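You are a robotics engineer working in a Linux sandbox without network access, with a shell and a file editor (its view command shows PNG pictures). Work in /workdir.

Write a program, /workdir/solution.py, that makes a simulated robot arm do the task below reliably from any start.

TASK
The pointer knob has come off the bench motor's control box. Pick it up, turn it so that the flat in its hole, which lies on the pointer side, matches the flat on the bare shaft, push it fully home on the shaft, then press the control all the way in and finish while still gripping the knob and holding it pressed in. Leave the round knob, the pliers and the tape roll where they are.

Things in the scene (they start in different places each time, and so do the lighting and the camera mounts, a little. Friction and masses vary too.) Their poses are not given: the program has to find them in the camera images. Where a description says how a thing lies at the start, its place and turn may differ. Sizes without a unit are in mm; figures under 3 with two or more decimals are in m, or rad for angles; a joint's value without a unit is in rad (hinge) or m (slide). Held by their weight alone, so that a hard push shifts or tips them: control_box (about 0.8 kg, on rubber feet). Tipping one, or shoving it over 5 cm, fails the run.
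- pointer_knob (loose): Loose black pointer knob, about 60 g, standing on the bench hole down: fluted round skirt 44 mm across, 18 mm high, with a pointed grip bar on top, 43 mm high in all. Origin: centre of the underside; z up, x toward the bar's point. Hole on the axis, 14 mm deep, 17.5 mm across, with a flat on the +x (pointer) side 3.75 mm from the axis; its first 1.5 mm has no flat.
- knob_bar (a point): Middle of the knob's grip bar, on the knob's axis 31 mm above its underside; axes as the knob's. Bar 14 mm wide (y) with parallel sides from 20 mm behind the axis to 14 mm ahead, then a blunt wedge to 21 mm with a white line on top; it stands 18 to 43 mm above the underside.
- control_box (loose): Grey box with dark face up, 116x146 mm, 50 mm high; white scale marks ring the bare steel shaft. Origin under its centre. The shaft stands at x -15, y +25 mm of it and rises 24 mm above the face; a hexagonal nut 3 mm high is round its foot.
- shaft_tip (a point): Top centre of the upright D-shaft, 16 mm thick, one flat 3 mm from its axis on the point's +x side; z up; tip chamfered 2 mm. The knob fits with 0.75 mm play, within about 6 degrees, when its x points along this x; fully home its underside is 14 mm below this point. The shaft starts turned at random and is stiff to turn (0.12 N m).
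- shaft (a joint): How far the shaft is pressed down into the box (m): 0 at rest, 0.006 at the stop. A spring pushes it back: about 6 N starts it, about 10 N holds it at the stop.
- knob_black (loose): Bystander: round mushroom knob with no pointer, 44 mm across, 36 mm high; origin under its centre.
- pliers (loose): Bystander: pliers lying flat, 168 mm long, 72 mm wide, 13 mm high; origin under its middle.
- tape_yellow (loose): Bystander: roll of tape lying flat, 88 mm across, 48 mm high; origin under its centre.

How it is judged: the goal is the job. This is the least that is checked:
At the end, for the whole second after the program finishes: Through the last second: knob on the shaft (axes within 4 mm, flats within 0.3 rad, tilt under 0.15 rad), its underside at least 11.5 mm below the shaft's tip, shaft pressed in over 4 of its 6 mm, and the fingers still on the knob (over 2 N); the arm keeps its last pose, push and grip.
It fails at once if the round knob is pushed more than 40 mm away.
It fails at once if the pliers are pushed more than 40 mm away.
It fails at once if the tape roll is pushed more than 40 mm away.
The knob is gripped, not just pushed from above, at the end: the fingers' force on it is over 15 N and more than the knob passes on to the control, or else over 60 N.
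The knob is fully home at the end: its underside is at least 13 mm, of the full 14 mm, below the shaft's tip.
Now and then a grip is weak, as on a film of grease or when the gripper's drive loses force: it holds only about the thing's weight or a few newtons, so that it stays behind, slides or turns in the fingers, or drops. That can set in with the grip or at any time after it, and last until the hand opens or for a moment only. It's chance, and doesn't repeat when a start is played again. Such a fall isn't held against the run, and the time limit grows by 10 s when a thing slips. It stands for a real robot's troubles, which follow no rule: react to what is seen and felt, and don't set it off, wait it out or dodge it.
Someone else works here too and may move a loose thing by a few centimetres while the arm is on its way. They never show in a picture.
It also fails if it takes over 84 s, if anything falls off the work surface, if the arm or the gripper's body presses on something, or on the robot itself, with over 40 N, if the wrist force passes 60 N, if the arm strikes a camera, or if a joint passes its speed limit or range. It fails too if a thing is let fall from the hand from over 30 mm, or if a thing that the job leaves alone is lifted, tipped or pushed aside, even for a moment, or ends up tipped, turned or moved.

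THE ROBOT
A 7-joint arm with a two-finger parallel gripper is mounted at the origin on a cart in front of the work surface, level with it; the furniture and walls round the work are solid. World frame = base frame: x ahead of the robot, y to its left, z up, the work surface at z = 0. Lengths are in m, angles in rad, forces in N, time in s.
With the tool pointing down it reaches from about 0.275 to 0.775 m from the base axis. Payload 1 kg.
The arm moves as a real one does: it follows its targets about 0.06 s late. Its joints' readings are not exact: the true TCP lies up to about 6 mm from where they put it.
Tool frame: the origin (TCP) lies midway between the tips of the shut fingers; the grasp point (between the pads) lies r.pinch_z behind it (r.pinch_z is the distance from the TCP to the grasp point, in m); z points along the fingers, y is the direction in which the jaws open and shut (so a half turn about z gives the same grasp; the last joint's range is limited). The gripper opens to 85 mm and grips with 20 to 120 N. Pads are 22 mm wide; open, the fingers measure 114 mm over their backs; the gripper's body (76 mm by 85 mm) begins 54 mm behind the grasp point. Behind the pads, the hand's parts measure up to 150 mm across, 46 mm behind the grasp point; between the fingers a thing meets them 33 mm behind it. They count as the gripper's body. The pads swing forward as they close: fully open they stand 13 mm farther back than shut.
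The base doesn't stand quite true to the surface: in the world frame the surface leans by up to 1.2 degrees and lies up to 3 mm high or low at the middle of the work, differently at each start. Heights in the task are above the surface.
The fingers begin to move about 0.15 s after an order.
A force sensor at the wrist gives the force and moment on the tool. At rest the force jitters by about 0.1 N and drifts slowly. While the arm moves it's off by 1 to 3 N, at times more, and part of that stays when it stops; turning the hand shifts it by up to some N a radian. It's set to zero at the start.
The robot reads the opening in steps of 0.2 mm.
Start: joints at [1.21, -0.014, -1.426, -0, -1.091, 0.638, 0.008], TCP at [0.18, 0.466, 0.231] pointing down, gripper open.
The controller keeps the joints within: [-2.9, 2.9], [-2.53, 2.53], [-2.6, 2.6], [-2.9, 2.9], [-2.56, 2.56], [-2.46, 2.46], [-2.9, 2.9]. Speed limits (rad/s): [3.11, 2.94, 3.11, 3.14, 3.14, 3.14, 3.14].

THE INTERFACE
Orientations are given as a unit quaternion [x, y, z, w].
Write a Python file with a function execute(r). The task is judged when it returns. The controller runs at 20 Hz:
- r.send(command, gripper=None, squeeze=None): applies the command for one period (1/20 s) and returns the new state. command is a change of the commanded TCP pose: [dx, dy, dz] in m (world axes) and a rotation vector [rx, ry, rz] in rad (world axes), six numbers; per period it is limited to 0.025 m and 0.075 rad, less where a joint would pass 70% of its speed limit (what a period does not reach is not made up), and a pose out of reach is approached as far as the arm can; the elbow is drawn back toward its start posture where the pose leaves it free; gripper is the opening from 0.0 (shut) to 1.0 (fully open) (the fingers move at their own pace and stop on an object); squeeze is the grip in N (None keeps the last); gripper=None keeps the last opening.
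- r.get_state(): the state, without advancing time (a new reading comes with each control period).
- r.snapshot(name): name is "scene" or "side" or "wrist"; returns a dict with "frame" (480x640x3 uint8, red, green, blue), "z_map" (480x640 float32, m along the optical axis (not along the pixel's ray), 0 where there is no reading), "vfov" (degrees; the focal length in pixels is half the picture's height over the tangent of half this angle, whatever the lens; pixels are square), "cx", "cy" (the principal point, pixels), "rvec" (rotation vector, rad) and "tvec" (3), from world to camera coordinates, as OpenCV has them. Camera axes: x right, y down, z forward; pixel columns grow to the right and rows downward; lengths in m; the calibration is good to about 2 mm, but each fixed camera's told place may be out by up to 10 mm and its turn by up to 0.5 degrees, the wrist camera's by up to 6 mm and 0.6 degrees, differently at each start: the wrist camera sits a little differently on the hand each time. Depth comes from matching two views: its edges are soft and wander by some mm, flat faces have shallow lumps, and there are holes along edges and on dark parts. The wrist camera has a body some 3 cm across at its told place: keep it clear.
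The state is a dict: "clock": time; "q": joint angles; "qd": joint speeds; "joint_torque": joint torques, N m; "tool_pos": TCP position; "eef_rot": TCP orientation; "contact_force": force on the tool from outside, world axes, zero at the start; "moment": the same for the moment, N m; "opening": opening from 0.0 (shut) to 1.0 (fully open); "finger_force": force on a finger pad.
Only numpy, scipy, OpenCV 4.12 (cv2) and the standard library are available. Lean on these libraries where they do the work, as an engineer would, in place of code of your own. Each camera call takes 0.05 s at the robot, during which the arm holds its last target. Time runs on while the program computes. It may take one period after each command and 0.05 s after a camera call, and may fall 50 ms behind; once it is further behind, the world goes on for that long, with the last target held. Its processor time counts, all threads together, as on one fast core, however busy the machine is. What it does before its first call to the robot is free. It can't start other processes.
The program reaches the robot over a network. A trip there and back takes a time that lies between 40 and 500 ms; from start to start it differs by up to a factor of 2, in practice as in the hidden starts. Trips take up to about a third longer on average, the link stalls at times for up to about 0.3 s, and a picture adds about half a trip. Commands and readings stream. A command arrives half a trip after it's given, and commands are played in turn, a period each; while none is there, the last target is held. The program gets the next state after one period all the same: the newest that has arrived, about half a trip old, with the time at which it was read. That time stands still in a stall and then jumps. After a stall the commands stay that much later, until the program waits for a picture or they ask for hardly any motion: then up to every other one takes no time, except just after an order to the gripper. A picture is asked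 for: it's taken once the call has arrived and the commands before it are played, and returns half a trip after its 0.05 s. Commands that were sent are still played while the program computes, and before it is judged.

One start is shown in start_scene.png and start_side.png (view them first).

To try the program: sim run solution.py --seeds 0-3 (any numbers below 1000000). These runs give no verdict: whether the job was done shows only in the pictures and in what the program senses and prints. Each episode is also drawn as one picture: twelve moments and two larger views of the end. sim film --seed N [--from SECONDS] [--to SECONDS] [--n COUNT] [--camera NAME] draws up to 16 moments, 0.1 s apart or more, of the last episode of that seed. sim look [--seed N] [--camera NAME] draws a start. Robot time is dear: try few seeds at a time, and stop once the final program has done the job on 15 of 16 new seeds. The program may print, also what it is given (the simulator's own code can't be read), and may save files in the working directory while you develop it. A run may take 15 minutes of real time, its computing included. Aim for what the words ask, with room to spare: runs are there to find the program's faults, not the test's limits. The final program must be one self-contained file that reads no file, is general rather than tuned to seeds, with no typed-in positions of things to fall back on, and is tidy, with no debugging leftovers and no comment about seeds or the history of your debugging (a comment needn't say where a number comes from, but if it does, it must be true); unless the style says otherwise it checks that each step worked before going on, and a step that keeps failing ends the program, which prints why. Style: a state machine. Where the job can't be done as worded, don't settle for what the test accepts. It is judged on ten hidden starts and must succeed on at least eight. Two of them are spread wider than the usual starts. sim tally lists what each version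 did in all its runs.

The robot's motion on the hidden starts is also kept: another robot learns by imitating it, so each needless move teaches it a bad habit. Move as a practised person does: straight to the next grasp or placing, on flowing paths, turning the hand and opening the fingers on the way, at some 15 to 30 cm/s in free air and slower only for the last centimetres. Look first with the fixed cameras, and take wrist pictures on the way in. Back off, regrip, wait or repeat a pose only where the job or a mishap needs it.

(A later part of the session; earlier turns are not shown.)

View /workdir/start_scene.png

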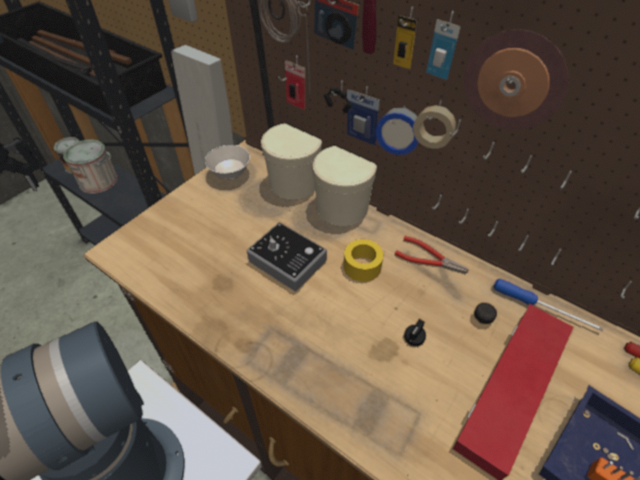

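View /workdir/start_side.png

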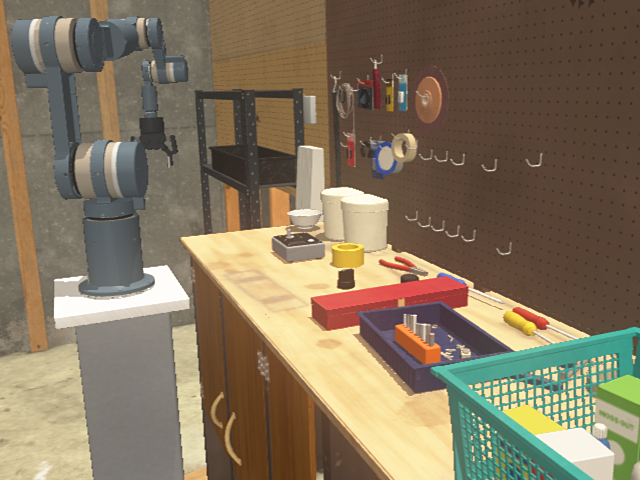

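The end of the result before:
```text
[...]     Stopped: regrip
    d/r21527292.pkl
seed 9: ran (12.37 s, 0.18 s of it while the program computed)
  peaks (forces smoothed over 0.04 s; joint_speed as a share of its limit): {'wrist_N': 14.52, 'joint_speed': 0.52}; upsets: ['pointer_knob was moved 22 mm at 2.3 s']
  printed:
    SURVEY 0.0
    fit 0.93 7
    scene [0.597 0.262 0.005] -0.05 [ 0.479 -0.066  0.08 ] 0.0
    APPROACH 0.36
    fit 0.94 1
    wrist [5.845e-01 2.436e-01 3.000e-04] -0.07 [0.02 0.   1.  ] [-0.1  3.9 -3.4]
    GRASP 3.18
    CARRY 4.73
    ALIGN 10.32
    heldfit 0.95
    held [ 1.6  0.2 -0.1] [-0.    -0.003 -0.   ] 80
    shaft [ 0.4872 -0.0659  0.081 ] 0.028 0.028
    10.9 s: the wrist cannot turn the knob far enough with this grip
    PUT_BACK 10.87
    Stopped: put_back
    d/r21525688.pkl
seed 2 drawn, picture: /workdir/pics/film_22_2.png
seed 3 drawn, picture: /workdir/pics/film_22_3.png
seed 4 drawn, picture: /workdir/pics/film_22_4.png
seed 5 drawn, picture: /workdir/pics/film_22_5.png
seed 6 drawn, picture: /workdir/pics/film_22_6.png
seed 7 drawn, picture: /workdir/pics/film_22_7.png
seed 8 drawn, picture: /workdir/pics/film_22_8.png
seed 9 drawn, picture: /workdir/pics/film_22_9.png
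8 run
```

```bash
cd /workdir; cat > lg.py <<'E'
import sys,pickle,numpy as np
from scipy.spatial.transform import Rotation as R
np.set_printoptions(suppress=True,linewidth=200)
pics,log=pickle.load(open(sys.argv[1],'rb'));a,b=map(float,sys.argv[2:4])
for c,g,s in log:
    if a<s['clock']<b: print(f"{s['clock']:.2f}",(np.array(c[:3])*1e3).round(1),(s['tool_pos']*1e3).round(1),R.from_quat(s['eef_rot']).as_euler('xyz')[2].round(3),s['contact_force'].round(1),s['moment'].round(2),round(s['opening']*85,1),round(s['finger_force']),g if g is not None else '')
E
python3 lg.py d/r21538273.pkl 13 17.1; echo; python3 lg.py d/r21501300.pkl 9 12.5
```

```text
13.10 [ 0.4 -0.2 -0. ] [436.3 -86.5 132.7] -0.522 [-0.3 -0.6 -0.7] [-0.04  0.02 -0.01] 12.4 79 
13.15 [ 2.2 -1.1 -0.3] [436.2 -86.5 132.6] -0.522 [-0.4 -0.6 -0.7] [-0.03  0.02 -0.01] 12.4 79 
13.20 [ 3.8 -2.  -0.5] [436.2 -86.5 132.5] -0.522 [-0.3 -0.7 -0.7] [-0.04  0.02 -0.01] 12.4 79 
13.24 [ 4.2 -2.2 -0.6] [436.2 -86.5 132.4] -0.522 [-0.3 -0.7 -0.6] [-0.03  0.01 -0.01] 12.4 79 
13.28 [ 4.1 -2.2 -0.7] [436.1 -86.5 132.4] -0.522 [-0.2 -0.6 -0.7] [-0.03  0.01 -0.01] 12.4 79 
13.36 [ 4.1 -2.2 -0.9] [436.1 -86.7 132.4] -0.523 [-0.3 -0.7 -0.7] [-0.04  0.02 -0.01] 12.4 79 
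13.41 [ 4.1 -2.2 -1.1] [436.1 -86.9 132.4] -0.523 [-0.3 -0.9 -0.7] [-0.04  0.02 -0.01] 12.4 79 
13.46 [ 4.  -2.1 -1.3] [436.1 -86.8 132.3] -0.523 [-0.2 -0.6 -0.7] [-0.03  0.01 -0.01] 12.4 79 
13.51 [ 3.9 -2.1 -1.6] [436.1 -86.8 132.3] -0.523 [-0.3 -0.6 -0.6] [-0.03  0.02 -0.01] 12.4 79 
13.55 [ 3.7 -2.  -2.2] [436.1 -86.8 132.3] -0.523 [-0.3 -0.7 -0.7] [-0.03  0.02 -0.01] 12.4 79 
13.60 [ 3.3 -1.7 -2.9] [436.1 -86.9 132.3] -0.524 [-0.4 -0.7 -0.6] [-0.03  0.03 -0.01] 12.4 79 
13.66 [ 2.5 -1.2 -3.8] [436.4 -87.1 131.9] -0.523 [-0.7 -0.9 -0.2] [-0.02  0.03 -0.01] 12.4 79 
13.72 [ 1.3 -0.6 -4.5] [438.2 -88.2 129.6] -0.51 [-1.2 -0.9 -1.6] [-0.02  0.07 -0.01] 12.4 79 
13.78 [ 0.4 -0.1 -4.6] [441.  -89.6 128.3] -0.497 [-0.5 -0.8 -0.8] [-0.02  0.05 -0.  ] 12.4 79 
13.82 [ 0.1  0.  -3.2] [444.6 -91.2 127.4] -0.472 [-1.  -0.7 -0.7] [-0.03  0.05 -0.01] 12.4 79 
13.88 [ 0.   0.  -1.5] [449.  -93.  126.8] -0.443 [-0.8 -0.3 -1.5] [-0.04  0.02 -0.01] 12.4 79 
13.92 [ 0.   0.  -1.2] [452.6 -94.4 126.3] -0.414 [ 0.1 -1.1 -1.3] [-0.03  0.02 -0.01] 12.4 79 
13.97 [ 0.   0.  -1.2] [456.8 -96.1 125.4] -0.377 [ 0.2 -0.5 -1.4] [-0.03  0.02 -0.  ] 12.4 79 
14.02 [ 0.   0.  -1.2] [461.  -97.8 124.2] -0.343 [-0.5 -0.9 -1.1] [-0.04  0.01 -0.  ] 12.4 79 
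14.07 [ 0.   0.  -1.2] [465.1 -99.7 122.7] -0.315 [-0.7 -0.9 -0.6] [-0.02  0.02 -0.01] 12.4 79 
14.12 [ 0.   0.  -1.2] [ 468.9 -101.8  120.9] -0.294 [-0.6 -0.4 -0.5] [-0.04  0.03 -0.01] 12.4 79 
14.17 [ 0.   0.  -1.2] [ 472.5 -103.8  118.4] -0.281 [-0.  -0.9  0.1] [-0.03  0.   -0.01] 12.4 79 
14.22 [ 0.   0.  -1.2] [ 475.3 -105.6  115.3] -0.275 [-0.7 -0.7  0. ] [-0.04 -0.02  0.  ] 12.4 79 
14.28 [ 0.   0.  -1.2] [ 476.5 -107.1  110.7] -0.272 [-1.1 -0.8 -1.4] [-0.04  0.06 -0.01] 12.4 79 
14.32 [ 0.   0.  -1.2] [ 478.  -107.9  107.6] -0.271 [-0.6 -0.9 -1.3] [-0.04  0.02 -0.  ] 12.4 79 
14.38 [ 0.   0.  -1.2] [ 479.3 -108.5  105.1] -0.271 [ 0.7 -0.9 -1.3] [-0.04 -0.02 -0.01] 12.4 79 
14.43 [ 0.   0.  -0.9] [ 479.2 -108.6  103.1] -0.271 [-0.1 -0.6 -1.3] [-0.03  0.02 -0.  ] 12.4 79 
14.47 [ 0.   0.  -0.6] [ 478.7 -108.7  101.9] -0.271 [-0.4 -0.8 -1.1] [-0.03  0.03 -0.01] 12.4 79 
14.52 [ 0.   0.  -0.4] [ 478.5 -108.8  100.8] -0.271 [-0.5 -0.6 -1. ] [-0.03  0.03 -0.01] 12.4 79 
14.56 [ 0.   0.  -0.2] [ 478.6 -108.9  100. ] -0.271 [-0.1 -0.5 -1. ] [-0.03  0.02 -0.01] 12.4 79 
14.61 [ 0.   0.  -0.2] [ 478.7 -109.1   99. ] -0.271 [-0.3 -0.6 -1.3] [-0.03  0.03 -0.01] 12.4 79 
14.66 [ 0.   0.  -0.1] [ 478.7 -109.1   97.8] -0.271 [-0.6 -0.5 -1. ] [-0.03  0.03 -0.  ] 12.4 79 
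14.71 [ 0.   0.  -0.1] [ 478.6 -109.2   96.4] -0.271 [-0.3 -0.9 -0.6] [-0.03  0.02 -0.01] 12.4 79 
14.78 [ 0.  0. -0.] [ 478.5 -109.2   94.5] -0.271 [-0.4 -0.6 -0.6] [-0.03  0.03 -0.01] 12.4 79 
14.81 [ 0.   0.  -0.7] [ 478.4 -109.2   93.5] -0.271 [-0.3 -0.5 -0.7] [-0.02  0.03 -0.01] 12.4 79 
14.85 [ 0.   0.  -0.8] [ 478.3 -109.2   92.2] -0.271 [ 0.1 -0.7 -0.6] [-0.04  0.03 -0.01] 12.4 79 
14.90 [ 0.  0. -1.] [ 478.2 -109.2   90.8] -0.271 [-0.1 -0.6 -0.2] [-0.04  0.02 -0.01] 12.4 79 
14.97 [ 0.   0.  -1.1] [ 478.  -109.2   89.1] -0.271 [-0.2 -1.  -0.6] [-0.04  0.02 -0.01] 12.4 79 
15.02 [ 0.   0.  -1.2] [ 477.9 -109.2   88.2] -0.271 [-0.2 -0.9 -0.9] [-0.03  0.03 -0.01] 12.4 79 
15.07 [ 0.   0.  -1.2] [ 477.8 -109.2   87.6] -0.271 [-0.1 -0.7 -0.8] [-0.03  0.03 -0.01] 12.4 79 
15.11 [ 0.  0. -1.] [ 477.9 -109.2   87.4] -0.271 [-0.2 -0.8 -0.6] [-0.02  0.02 -0.01] 13.7 16 
15.16 [ 0.   0.  -0.7] [ 478.  -109.2   87.3] -0.271 [-0.1 -0.6 -0.6] [-0.03  0.02 -0.01] 13.7 7 
15.22 [ 0.   0.  -0.5] [ 478.1 -109.3   87.4] -0.271 [-0.3 -0.7  0. ] [-0.01  0.07 -0.01] 11.9 83 
15.22 [ 0.   0.  -0.3] [ 478.1 -109.3   87.4] -0.271 [-0.3 -0.7  0. ] [-0.01  0.07 -0.01] 11.9 83 
15.32 [ 0.   0.  -0.2] [ 478.2 -109.3   87.4] -0.271 [-0.4 -0.7  0.1] [-0.01  0.08 -0.  ] 11.9 82 
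15.37 [ 0.   0.  -0.1] [ 478.3 -109.3   87.3] -0.271 [-1.  -0.8  2.8] [-0.    0.21  0.  ] 11.9 82 
15.42 [ 0.   0.  -0.1] [ 478.3 -109.2   86.9] -0.271 [-1.8 -1.1  4.7] [-0.11  0.34 -0.01] 11.9 82 
15.46 [ 0.   0.  -0.1] [ 478.4 -109.2   86.2] -0.27 [-1.9 -1.   5.2] [-0.12  0.39  0.  ] 11.9 83 
15.51 [ 0.  0. -0.] [ 478.4 -109.2   85.2] -0.27 [-2.1 -0.8  6. ] [-0.07  0.37  0.01] 11.9 83 
15.54 [ 0.  0. -0.] [ 478.4 -109.1   84.4] -0.27 [-2.4 -1.2  6.5] [-0.12  0.38 -0.01] 11.9 83 
15.55 [ 0.  0. -0.] [ 478.4 -109.1   84.2] -0.27 [-2.2 -1.4  6.7] [-0.13  0.37 -0.  ] 11.9 83 
15.60 [ 0.  0. -0.] [ 478.4 -109.1   82.9] -0.27 [-2.4 -1.3  7.4] [-0.13  0.39 -0.  ] 11.9 83 
15.72 [ 0.  0. -0.] [ 478.5 -109.1   80.8] -0.27 [-3.7 -1.  23.3] [ 0.01  0.72 -0.  ] 11.9 85 
15.78 [-0.  -0.   0.5] [ 478.6 -109.1   80.8] -0.27 [-4.8 -0.7 23.6] [0.04 0.94 0.01] 11.9 85 
15.82 [-0.  -0.   2.5] [ 478.7 -109.1   80.8] -0.27 [-5.4 -0.8 23.7] [0.05 1.03 0.  ] 11.9 85 
15.88 [-0.  -0.1  3.7] [ 478.7 -109.1   80.8] -0.27 [-5.6 -0.6 23.7] [0.06 1.08 0.01] 11.9 85 
15.91 [-0.  -0.1  3.7] [ 478.7 -109.1   80.8] -0.27 [-5.6 -0.6 23.8] [0.07 1.1  0.01] 11.9 85 
15.96 [-0.  -0.1  3.7] [ 478.7 -109.1   80.8] -0.27 [-5.8 -0.6 23.8] [0.08 1.14 0.01] 11.9 85 
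16.01 [-0.  -0.1  3.7] [ 478.7 -109.1   80.8] -0.27 [-6.1 -0.5 23.7] [0.09 1.18 0.01] 11.9 85 
16.06 [-0.  -0.1  3.7] [ 478.7 -109.1   80.8] -0.27 [-6.1 -0.6 23.8] [0.08 1.2  0.01] 11.9 85 
16.12 [-0.  -0.1  3.4] [ 478.7 -109.1   80.8] -0.27 [-6.1 -0.5 23.9] [0.1  1.2  0.02] 11.9 85 
16.17 [-0.  -0.   1.9] [ 478.7 -109.1   80.8] -0.27 [-6.4 -0.4 23.9] [0.09 1.23 0.01] 11.9 85 
16.20 [-0.  -0.   0.3] [ 478.8 -109.1   80.8] -0.27 [-6.3 -0.5 23.8] [0.1  1.25 0.01] 11.9 85 
16.25 [-0.   0.   0.2] [ 478.8 -109.1   80.8] -0.27 [-6.5 -0.4 23.8] [0.1  1.25 0.02] 11.9 85 
16.27 [-0.   0.   1.2] [ 478.8 -109.1   80.8] -0.27 [-6.3 -0.5 23.7] [0.09 1.25 0.01] 11.9 85 
16.30 [-0.   0.   2.9] [ 478.8 -109.1   80.8] -0.27 [-6.5 -0.4 23.7] [0.1  1.25 0.01] 11.9 85 
16.35 [-0.   0.   5.1] [ 478.8 -109.1   80.8] -0.27 [-6.4 -0.5 23.6] [0.11 1.25 0.01] 11.9 85 
16.46 [-0.1  0.   7.3] [ 478.2 -109.    82.3] -0.27 [ 0.6 -1.9  7.2] [-0.23 -0.16 -0.  ] 11.9 83 
16.51 [-0.5  0.1  9.1] [ 477.8 -108.9   84.9] -0.27 [ 0.7 -0.9  5.9] [-0.11 -0.16 -0.01] 11.9 83 
16.56 [-1.9  0.5 10. ] [ 477.3 -108.7   88.2] -0.27 [ 0.3 -0.7 -0.7] [-0.04 -0.04 -0.  ] 11.9 82 
16.61 [-6.2  1.6  8. ] [ 477.  -108.6   91.8] -0.269 [ 1.7 -1.2 -1.9] [-0.13 -0.34 -0.  ] 11.9 82 
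16.67 [-9.4  2.5  1.6] [ 476.9 -108.6   96.6] -0.269 [ 0.8 -0.4 -0.2] [-0.06 -0.12 -0.  ] 11.9 82 
16.72 [-8.3  2.2 -2.1] [ 477.1 -108.6  100.1] -0.269 [-0.2 -0.4 -0.1] [-0.02  0.04 -0.01] 11.9 82 
16.75 [-6.1  1.6 -3.7] [ 477.6 -108.8  101.8] -0.269 [ 0.1 -0.6 -0.7] [-0.03  0.02 -0.  ] 11.9 82 
16.80 [-3.4  0.9 -4.2] [ 478.1 -108.9  103.1] -0.269 [ 0.4 -0.8 -0.6] [-0.03 -0.01 -0.01] 11.9 82 
16.85 [-1.2  0.3 -3.4] [ 477.6 -108.7  104.1] -0.269 [ 0.  -0.9 -1.2] [-0.03  0.01 -0.01] 11.9 82 
16.90 [-0.3  0.1 -1.9] [ 476.8 -108.5  105.8] -0.269 [-0.5 -0.9 -1.2] [-0.02  0.03 -0.  ] 11.9 82 
16.97 [-0.   0.  -0.7] [ 476.1 -108.4  110.3] -0.269 [-0.3 -0.3 -2.3] [-0.03  0.02 -0.01] 11.9 82 
17.02 [-0.   0.  -0.1] [ 475.6 -108.2  116.7] -0.268 [-0.1 -0.9 -1.7] [-0.03  0.04 -0.  ] 11.9 82 

9.21 [ 0.4 -0.2 -0.1] [531.8 152.4 142.1] -0.524 [ 0.4  1.2 -0.2] [ 0.03 -0.03 -0.02] 12.4 83 
9.25 [ 2.  -1.1 -0.5] [531.6 152.5 141.7] -0.524 [ 0.5  0.9 -0.6] [ 0.02 -0.03 -0.01] 12.4 83 
9.31 [ 3.6 -2.  -0.9] [531.5 152.5 141.1] -0.524 [ 0.3  1.1 -0.5] [ 0.02 -0.03 -0.02] 12.4 83 
9.35 [ 4.  -2.2 -1. ] [531.4 152.5 140.9] -0.524 [ 0.2  1.  -0.4] [ 0.03 -0.02 -0.01] 12.4 83 
9.40 [ 3.9 -2.2 -1.1] [531.4 152.6 140.6] -0.524 [ 0.3  1.  -0.6] [ 0.02 -0.03 -0.01] 12.4 83 
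9.47 [ 3.9 -2.2 -1.2] [531.4 152.6 140.5] -0.524 [ 0.3  1.  -0.5] [ 0.02 -0.02 -0.01] 12.4 83 
9.53 [ 3.9 -2.2 -1.4] [531.4 152.7 140.3] -0.524 [ 0.3  0.9 -0.2] [ 0.01 -0.01 -0.01] 12.4 83 
9.57 [ 3.8 -2.2 -1.5] [531.7 152.7 139.6] -0.52 [0.2 0.8 0.3] [ 0.02 -0.04 -0.01] 12.4 83 
9.62 [ 3.7 -2.1 -1.8] [532.4 152.6 137.8] -0.509 [-0.2  1.1 -0.5] [ 0.05  0.03 -0.01] 12.4 83 
9.67 [ 3.6 -2.  -2.1] [534.8 151.6 135.9] -0.49 [ 0.1  1.3 -0.2] [ 0.05  0.01 -0.02] 12.4 83 
9.72 [ 3.4 -1.9 -2.6] [538.7 150.2 134.2] -0.463 [0.2 1.3 0. ] [ 0.03 -0.03 -0.01] 12.4 83 
9.77 [ 2.9 -1.7 -3.2] [542.5 148.8 133. ] -0.436 [ 0.3  1.  -0. ] [ 0.02 -0.04 -0.01] 12.4 83 
9.82 [ 2.1 -1.2 -3.9] [545.9 147.5 131.9] -0.399 [ 0.3  0.8 -0.7] [ 0.04 -0.02 -0.01] 12.4 83 
9.87 [ 1.1 -0.6 -4.5] [549.5 145.5 130.7] -0.358 [-0.5  0.5 -0.2] [ 0.03 -0.02 -0.01] 12.4 83 
9.92 [ 0.3 -0.2 -4.5] [553.2 143.3 129.3] -0.319 [-0.   0.3 -0.1] [ 0.02 -0.02 -0.01] 12.4 83 
9.97 [ 0.  -0.  -3.1] [557.4 140.7 127.3] -0.28 [-0.2  0.3  0.1] [ 0.02 -0.03 -0.01] 12.4 83 
10.03 [-0.   0.  -1.5] [560.9 138.6 125.3] -0.256 [-0.4  0.4 -0.4] [ 0.02 -0.01 -0.01] 12.4 83 
10.06 [-0.   0.  -1.2] [563.1 137.3 123.7] -0.244 [-0.3  0.6 -0.7] [ 0.02 -0.03 -0.01] 12.4 83 
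10.11 [-0.   0.  -1.2] [566.1 135.4 120.9] -0.233 [-0.1  0.9 -0.9] [ 0.02 -0.04 -0.  ] 12.4 83 
10.16 [-0.   0.  -1.2] [568.5 133.4 117.5] -0.228 [-0.1  0.7 -0.5] [ 0.01 -0.01 -0.01] 12.4 83 
10.22 [-0.   0.  -1.2] [571.1 131.6 113.1] -0.227 [ 0.4  1.4 -0.9] [-0.   -0.02 -0.  ] 12.4 83 
10.27 [-0.   0.  -1.2] [573.4 130.9 110.2] -0.227 [ 0.5  1.  -1.4] [ 0.01 -0.03 -0.01] 12.4 83 
10.32 [-0.   0.  -1.2] [574.8 130.7 108. ] -0.227 [ 0.5  0.9 -1.5] [ 0.02 -0.05 -0.01] 12.4 83 
10.37 [-0.   0.  -1.2] [574.8 130.4 106.2] -0.227 [ 0.1  1.  -1.2] [ 0.02 -0.01 -0.01] 12.4 83 
10.43 [-0.   0.  -1.2] [574.5 130.2 104.8] -0.226 [-0.1  1.  -0.9] [ 0.03  0.01 -0.01] 12.4 83 
10.45 [-0.   0.  -1.2] [574.4 130.1 104.3] -0.226 [-0.1  1.  -0.8] [ 0.02  0.01 -0.01] 12.4 83 
10.53 [-0.   0.  -1.2] [574.5 129.8 102.8] -0.227 [-0.1  0.9 -0.8] [ 0.03 -0.   -0.01] 12.4 83 
10.57 [-0.   0.  -0.9] [574.5 129.6 101.8] -0.227 [ 0.3  0.9 -0.7] [ 0.03 -0.01 -0.01] 12.4 83 
10.61 [-0.   0.  -0.6] [574.4 129.4 100.6] -0.227 [ 0.   1.  -0.6] [ 0.03 -0.   -0.01] 12.4 83 
10.66 [-0.   0.  -0.4] [574.3 129.3  99.1] -0.227 [ 0.   0.8 -0.6] [ 0.02 -0.01 -0.02] 12.4 83 
10.72 [-0.   0.  -0.4] [574.  129.   97.1] -0.227 [-0.5 -0.2 -0.9] [-0.15  0.06 -0.  ] 12.4 83 
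10.78 [-0.  0. -1.] [573.9 128.7  95.7] -0.227 [-0.1 -0.1 -1. ] [-0.12  0.03 -0.01] 12.4 83 
10.81 [-0.   0.  -1.2] [573.9 128.7  94.7] -0.227 [ 0.1 -0.  -0.8] [-0.12  0.02 -0.01] 12.4 83 
10.88 [-0.   0.  -1.1] [573.8 128.7  92.9] -0.227 [-0.2  0.4 -0.7] [-0.08  0.02 -0.01] 12.4 83 
10.93 [-0.   0.  -1.2] [573.7 128.7  91.8] -0.227 [ 0.1  0.7 -0.9] [-0.02  0.01 -0.02] 12.4 83 
10.97 [-0.   0.  -1.2] [573.7 128.6  91.2] -0.227 [ 0.3  0.9 -0.6] [-0.   -0.   -0.01] 12.4 83 
11.03 [-0.   0.  -1.1] [573.7 128.6  90.7] -0.227 [ 0.1  0.9 -0.5] [-0.02  0.01 -0.01] 12.4 83 
11.07 [-0.   0.  -0.9] [573.8 128.7  90.5] -0.227 [ 0.1  0.7 -0.2] [-0.07  0.03 -0.01] 12.4 83 
11.11 [-0.   0.  -0.6] [573.9 128.7  90.1] -0.227 [-0.1 -0.  -0.3] [-0.18  0.05 -0.01] 12.4 83 
11.16 [-0.   0.  -0.5] [574.  128.7  89.3] -0.227 [-0.2 -0.5  0.1] [-0.27  0.06 -0.01] 12.4 83 
11.22 [-0.   0.  -0.6] [573.9 128.7  87.9] -0.227 [-0.3 -0.2 -0.1] [-0.23  0.06 -0.  ] 12.4 83 
11.25 [-0.   0.  -0.9] [573.9 128.7  87. ] -0.227 [-0.2 -0.1 -0.4] [-0.19  0.05 -0.01] 12.4 83 
11.32 [-0.   0.  -0.9] [573.9 128.7  85.3] -0.227 [-0.7  0.2  4.9] [-0.15  0.16 -0.01] 12.4 84 
11.38 [-0.   0.  -0.6] [573.9 128.7  84.2] -0.227 [-1.3  0.3  5.7] [-0.18  0.23 -0.01] 12.4 84 
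11.43 [-0.   0.  -0.4] [573.9 128.7  83.5] -0.227 [-1.2  0.1  6.1] [-0.18  0.27 -0.01] 12.4 84 
11.47 [-0.   0.  -0.2] [573.9 128.7  83. ] -0.227 [-1.1 -0.   6.5] [-0.19  0.29 -0.01] 12.4 85 
11.53 [-0.   0.  -0.2] [573.9 128.7  82.4] -0.227 [-1.4 -0.   6.6] [-0.21  0.34 -0.01] 12.4 85 
11.57 [-0.   0.  -0.1] [573.9 128.7  82. ] -0.227 [-1.7 -0.2  7.1] [-0.22  0.38 -0.01] 12.4 85 
11.62 [-0.   0.  -0.1] [573.9 128.7  81.3] -0.227 [-1.9 -0.4  7.5] [-0.24  0.42 -0.01] 12.4 85 
11.68 [-0.  0. -0.] [573.9 128.7  80.5] -0.227 [-1.5 -0.2  8. ] [-0.24  0.41 -0.01] 12.4 85 
11.72 [-0.  0. -0.] [573.9 128.7  79.8] -0.227 [-1.5 -0.   8.5] [-0.23  0.39 -0.01] 12.4 85 
11.77 [-0.  0. -0.] [573.9 128.7  79.5] -0.227 [-2.2 -0.2 14.5] [-0.23  0.56 -0.01] 12.4 86
```

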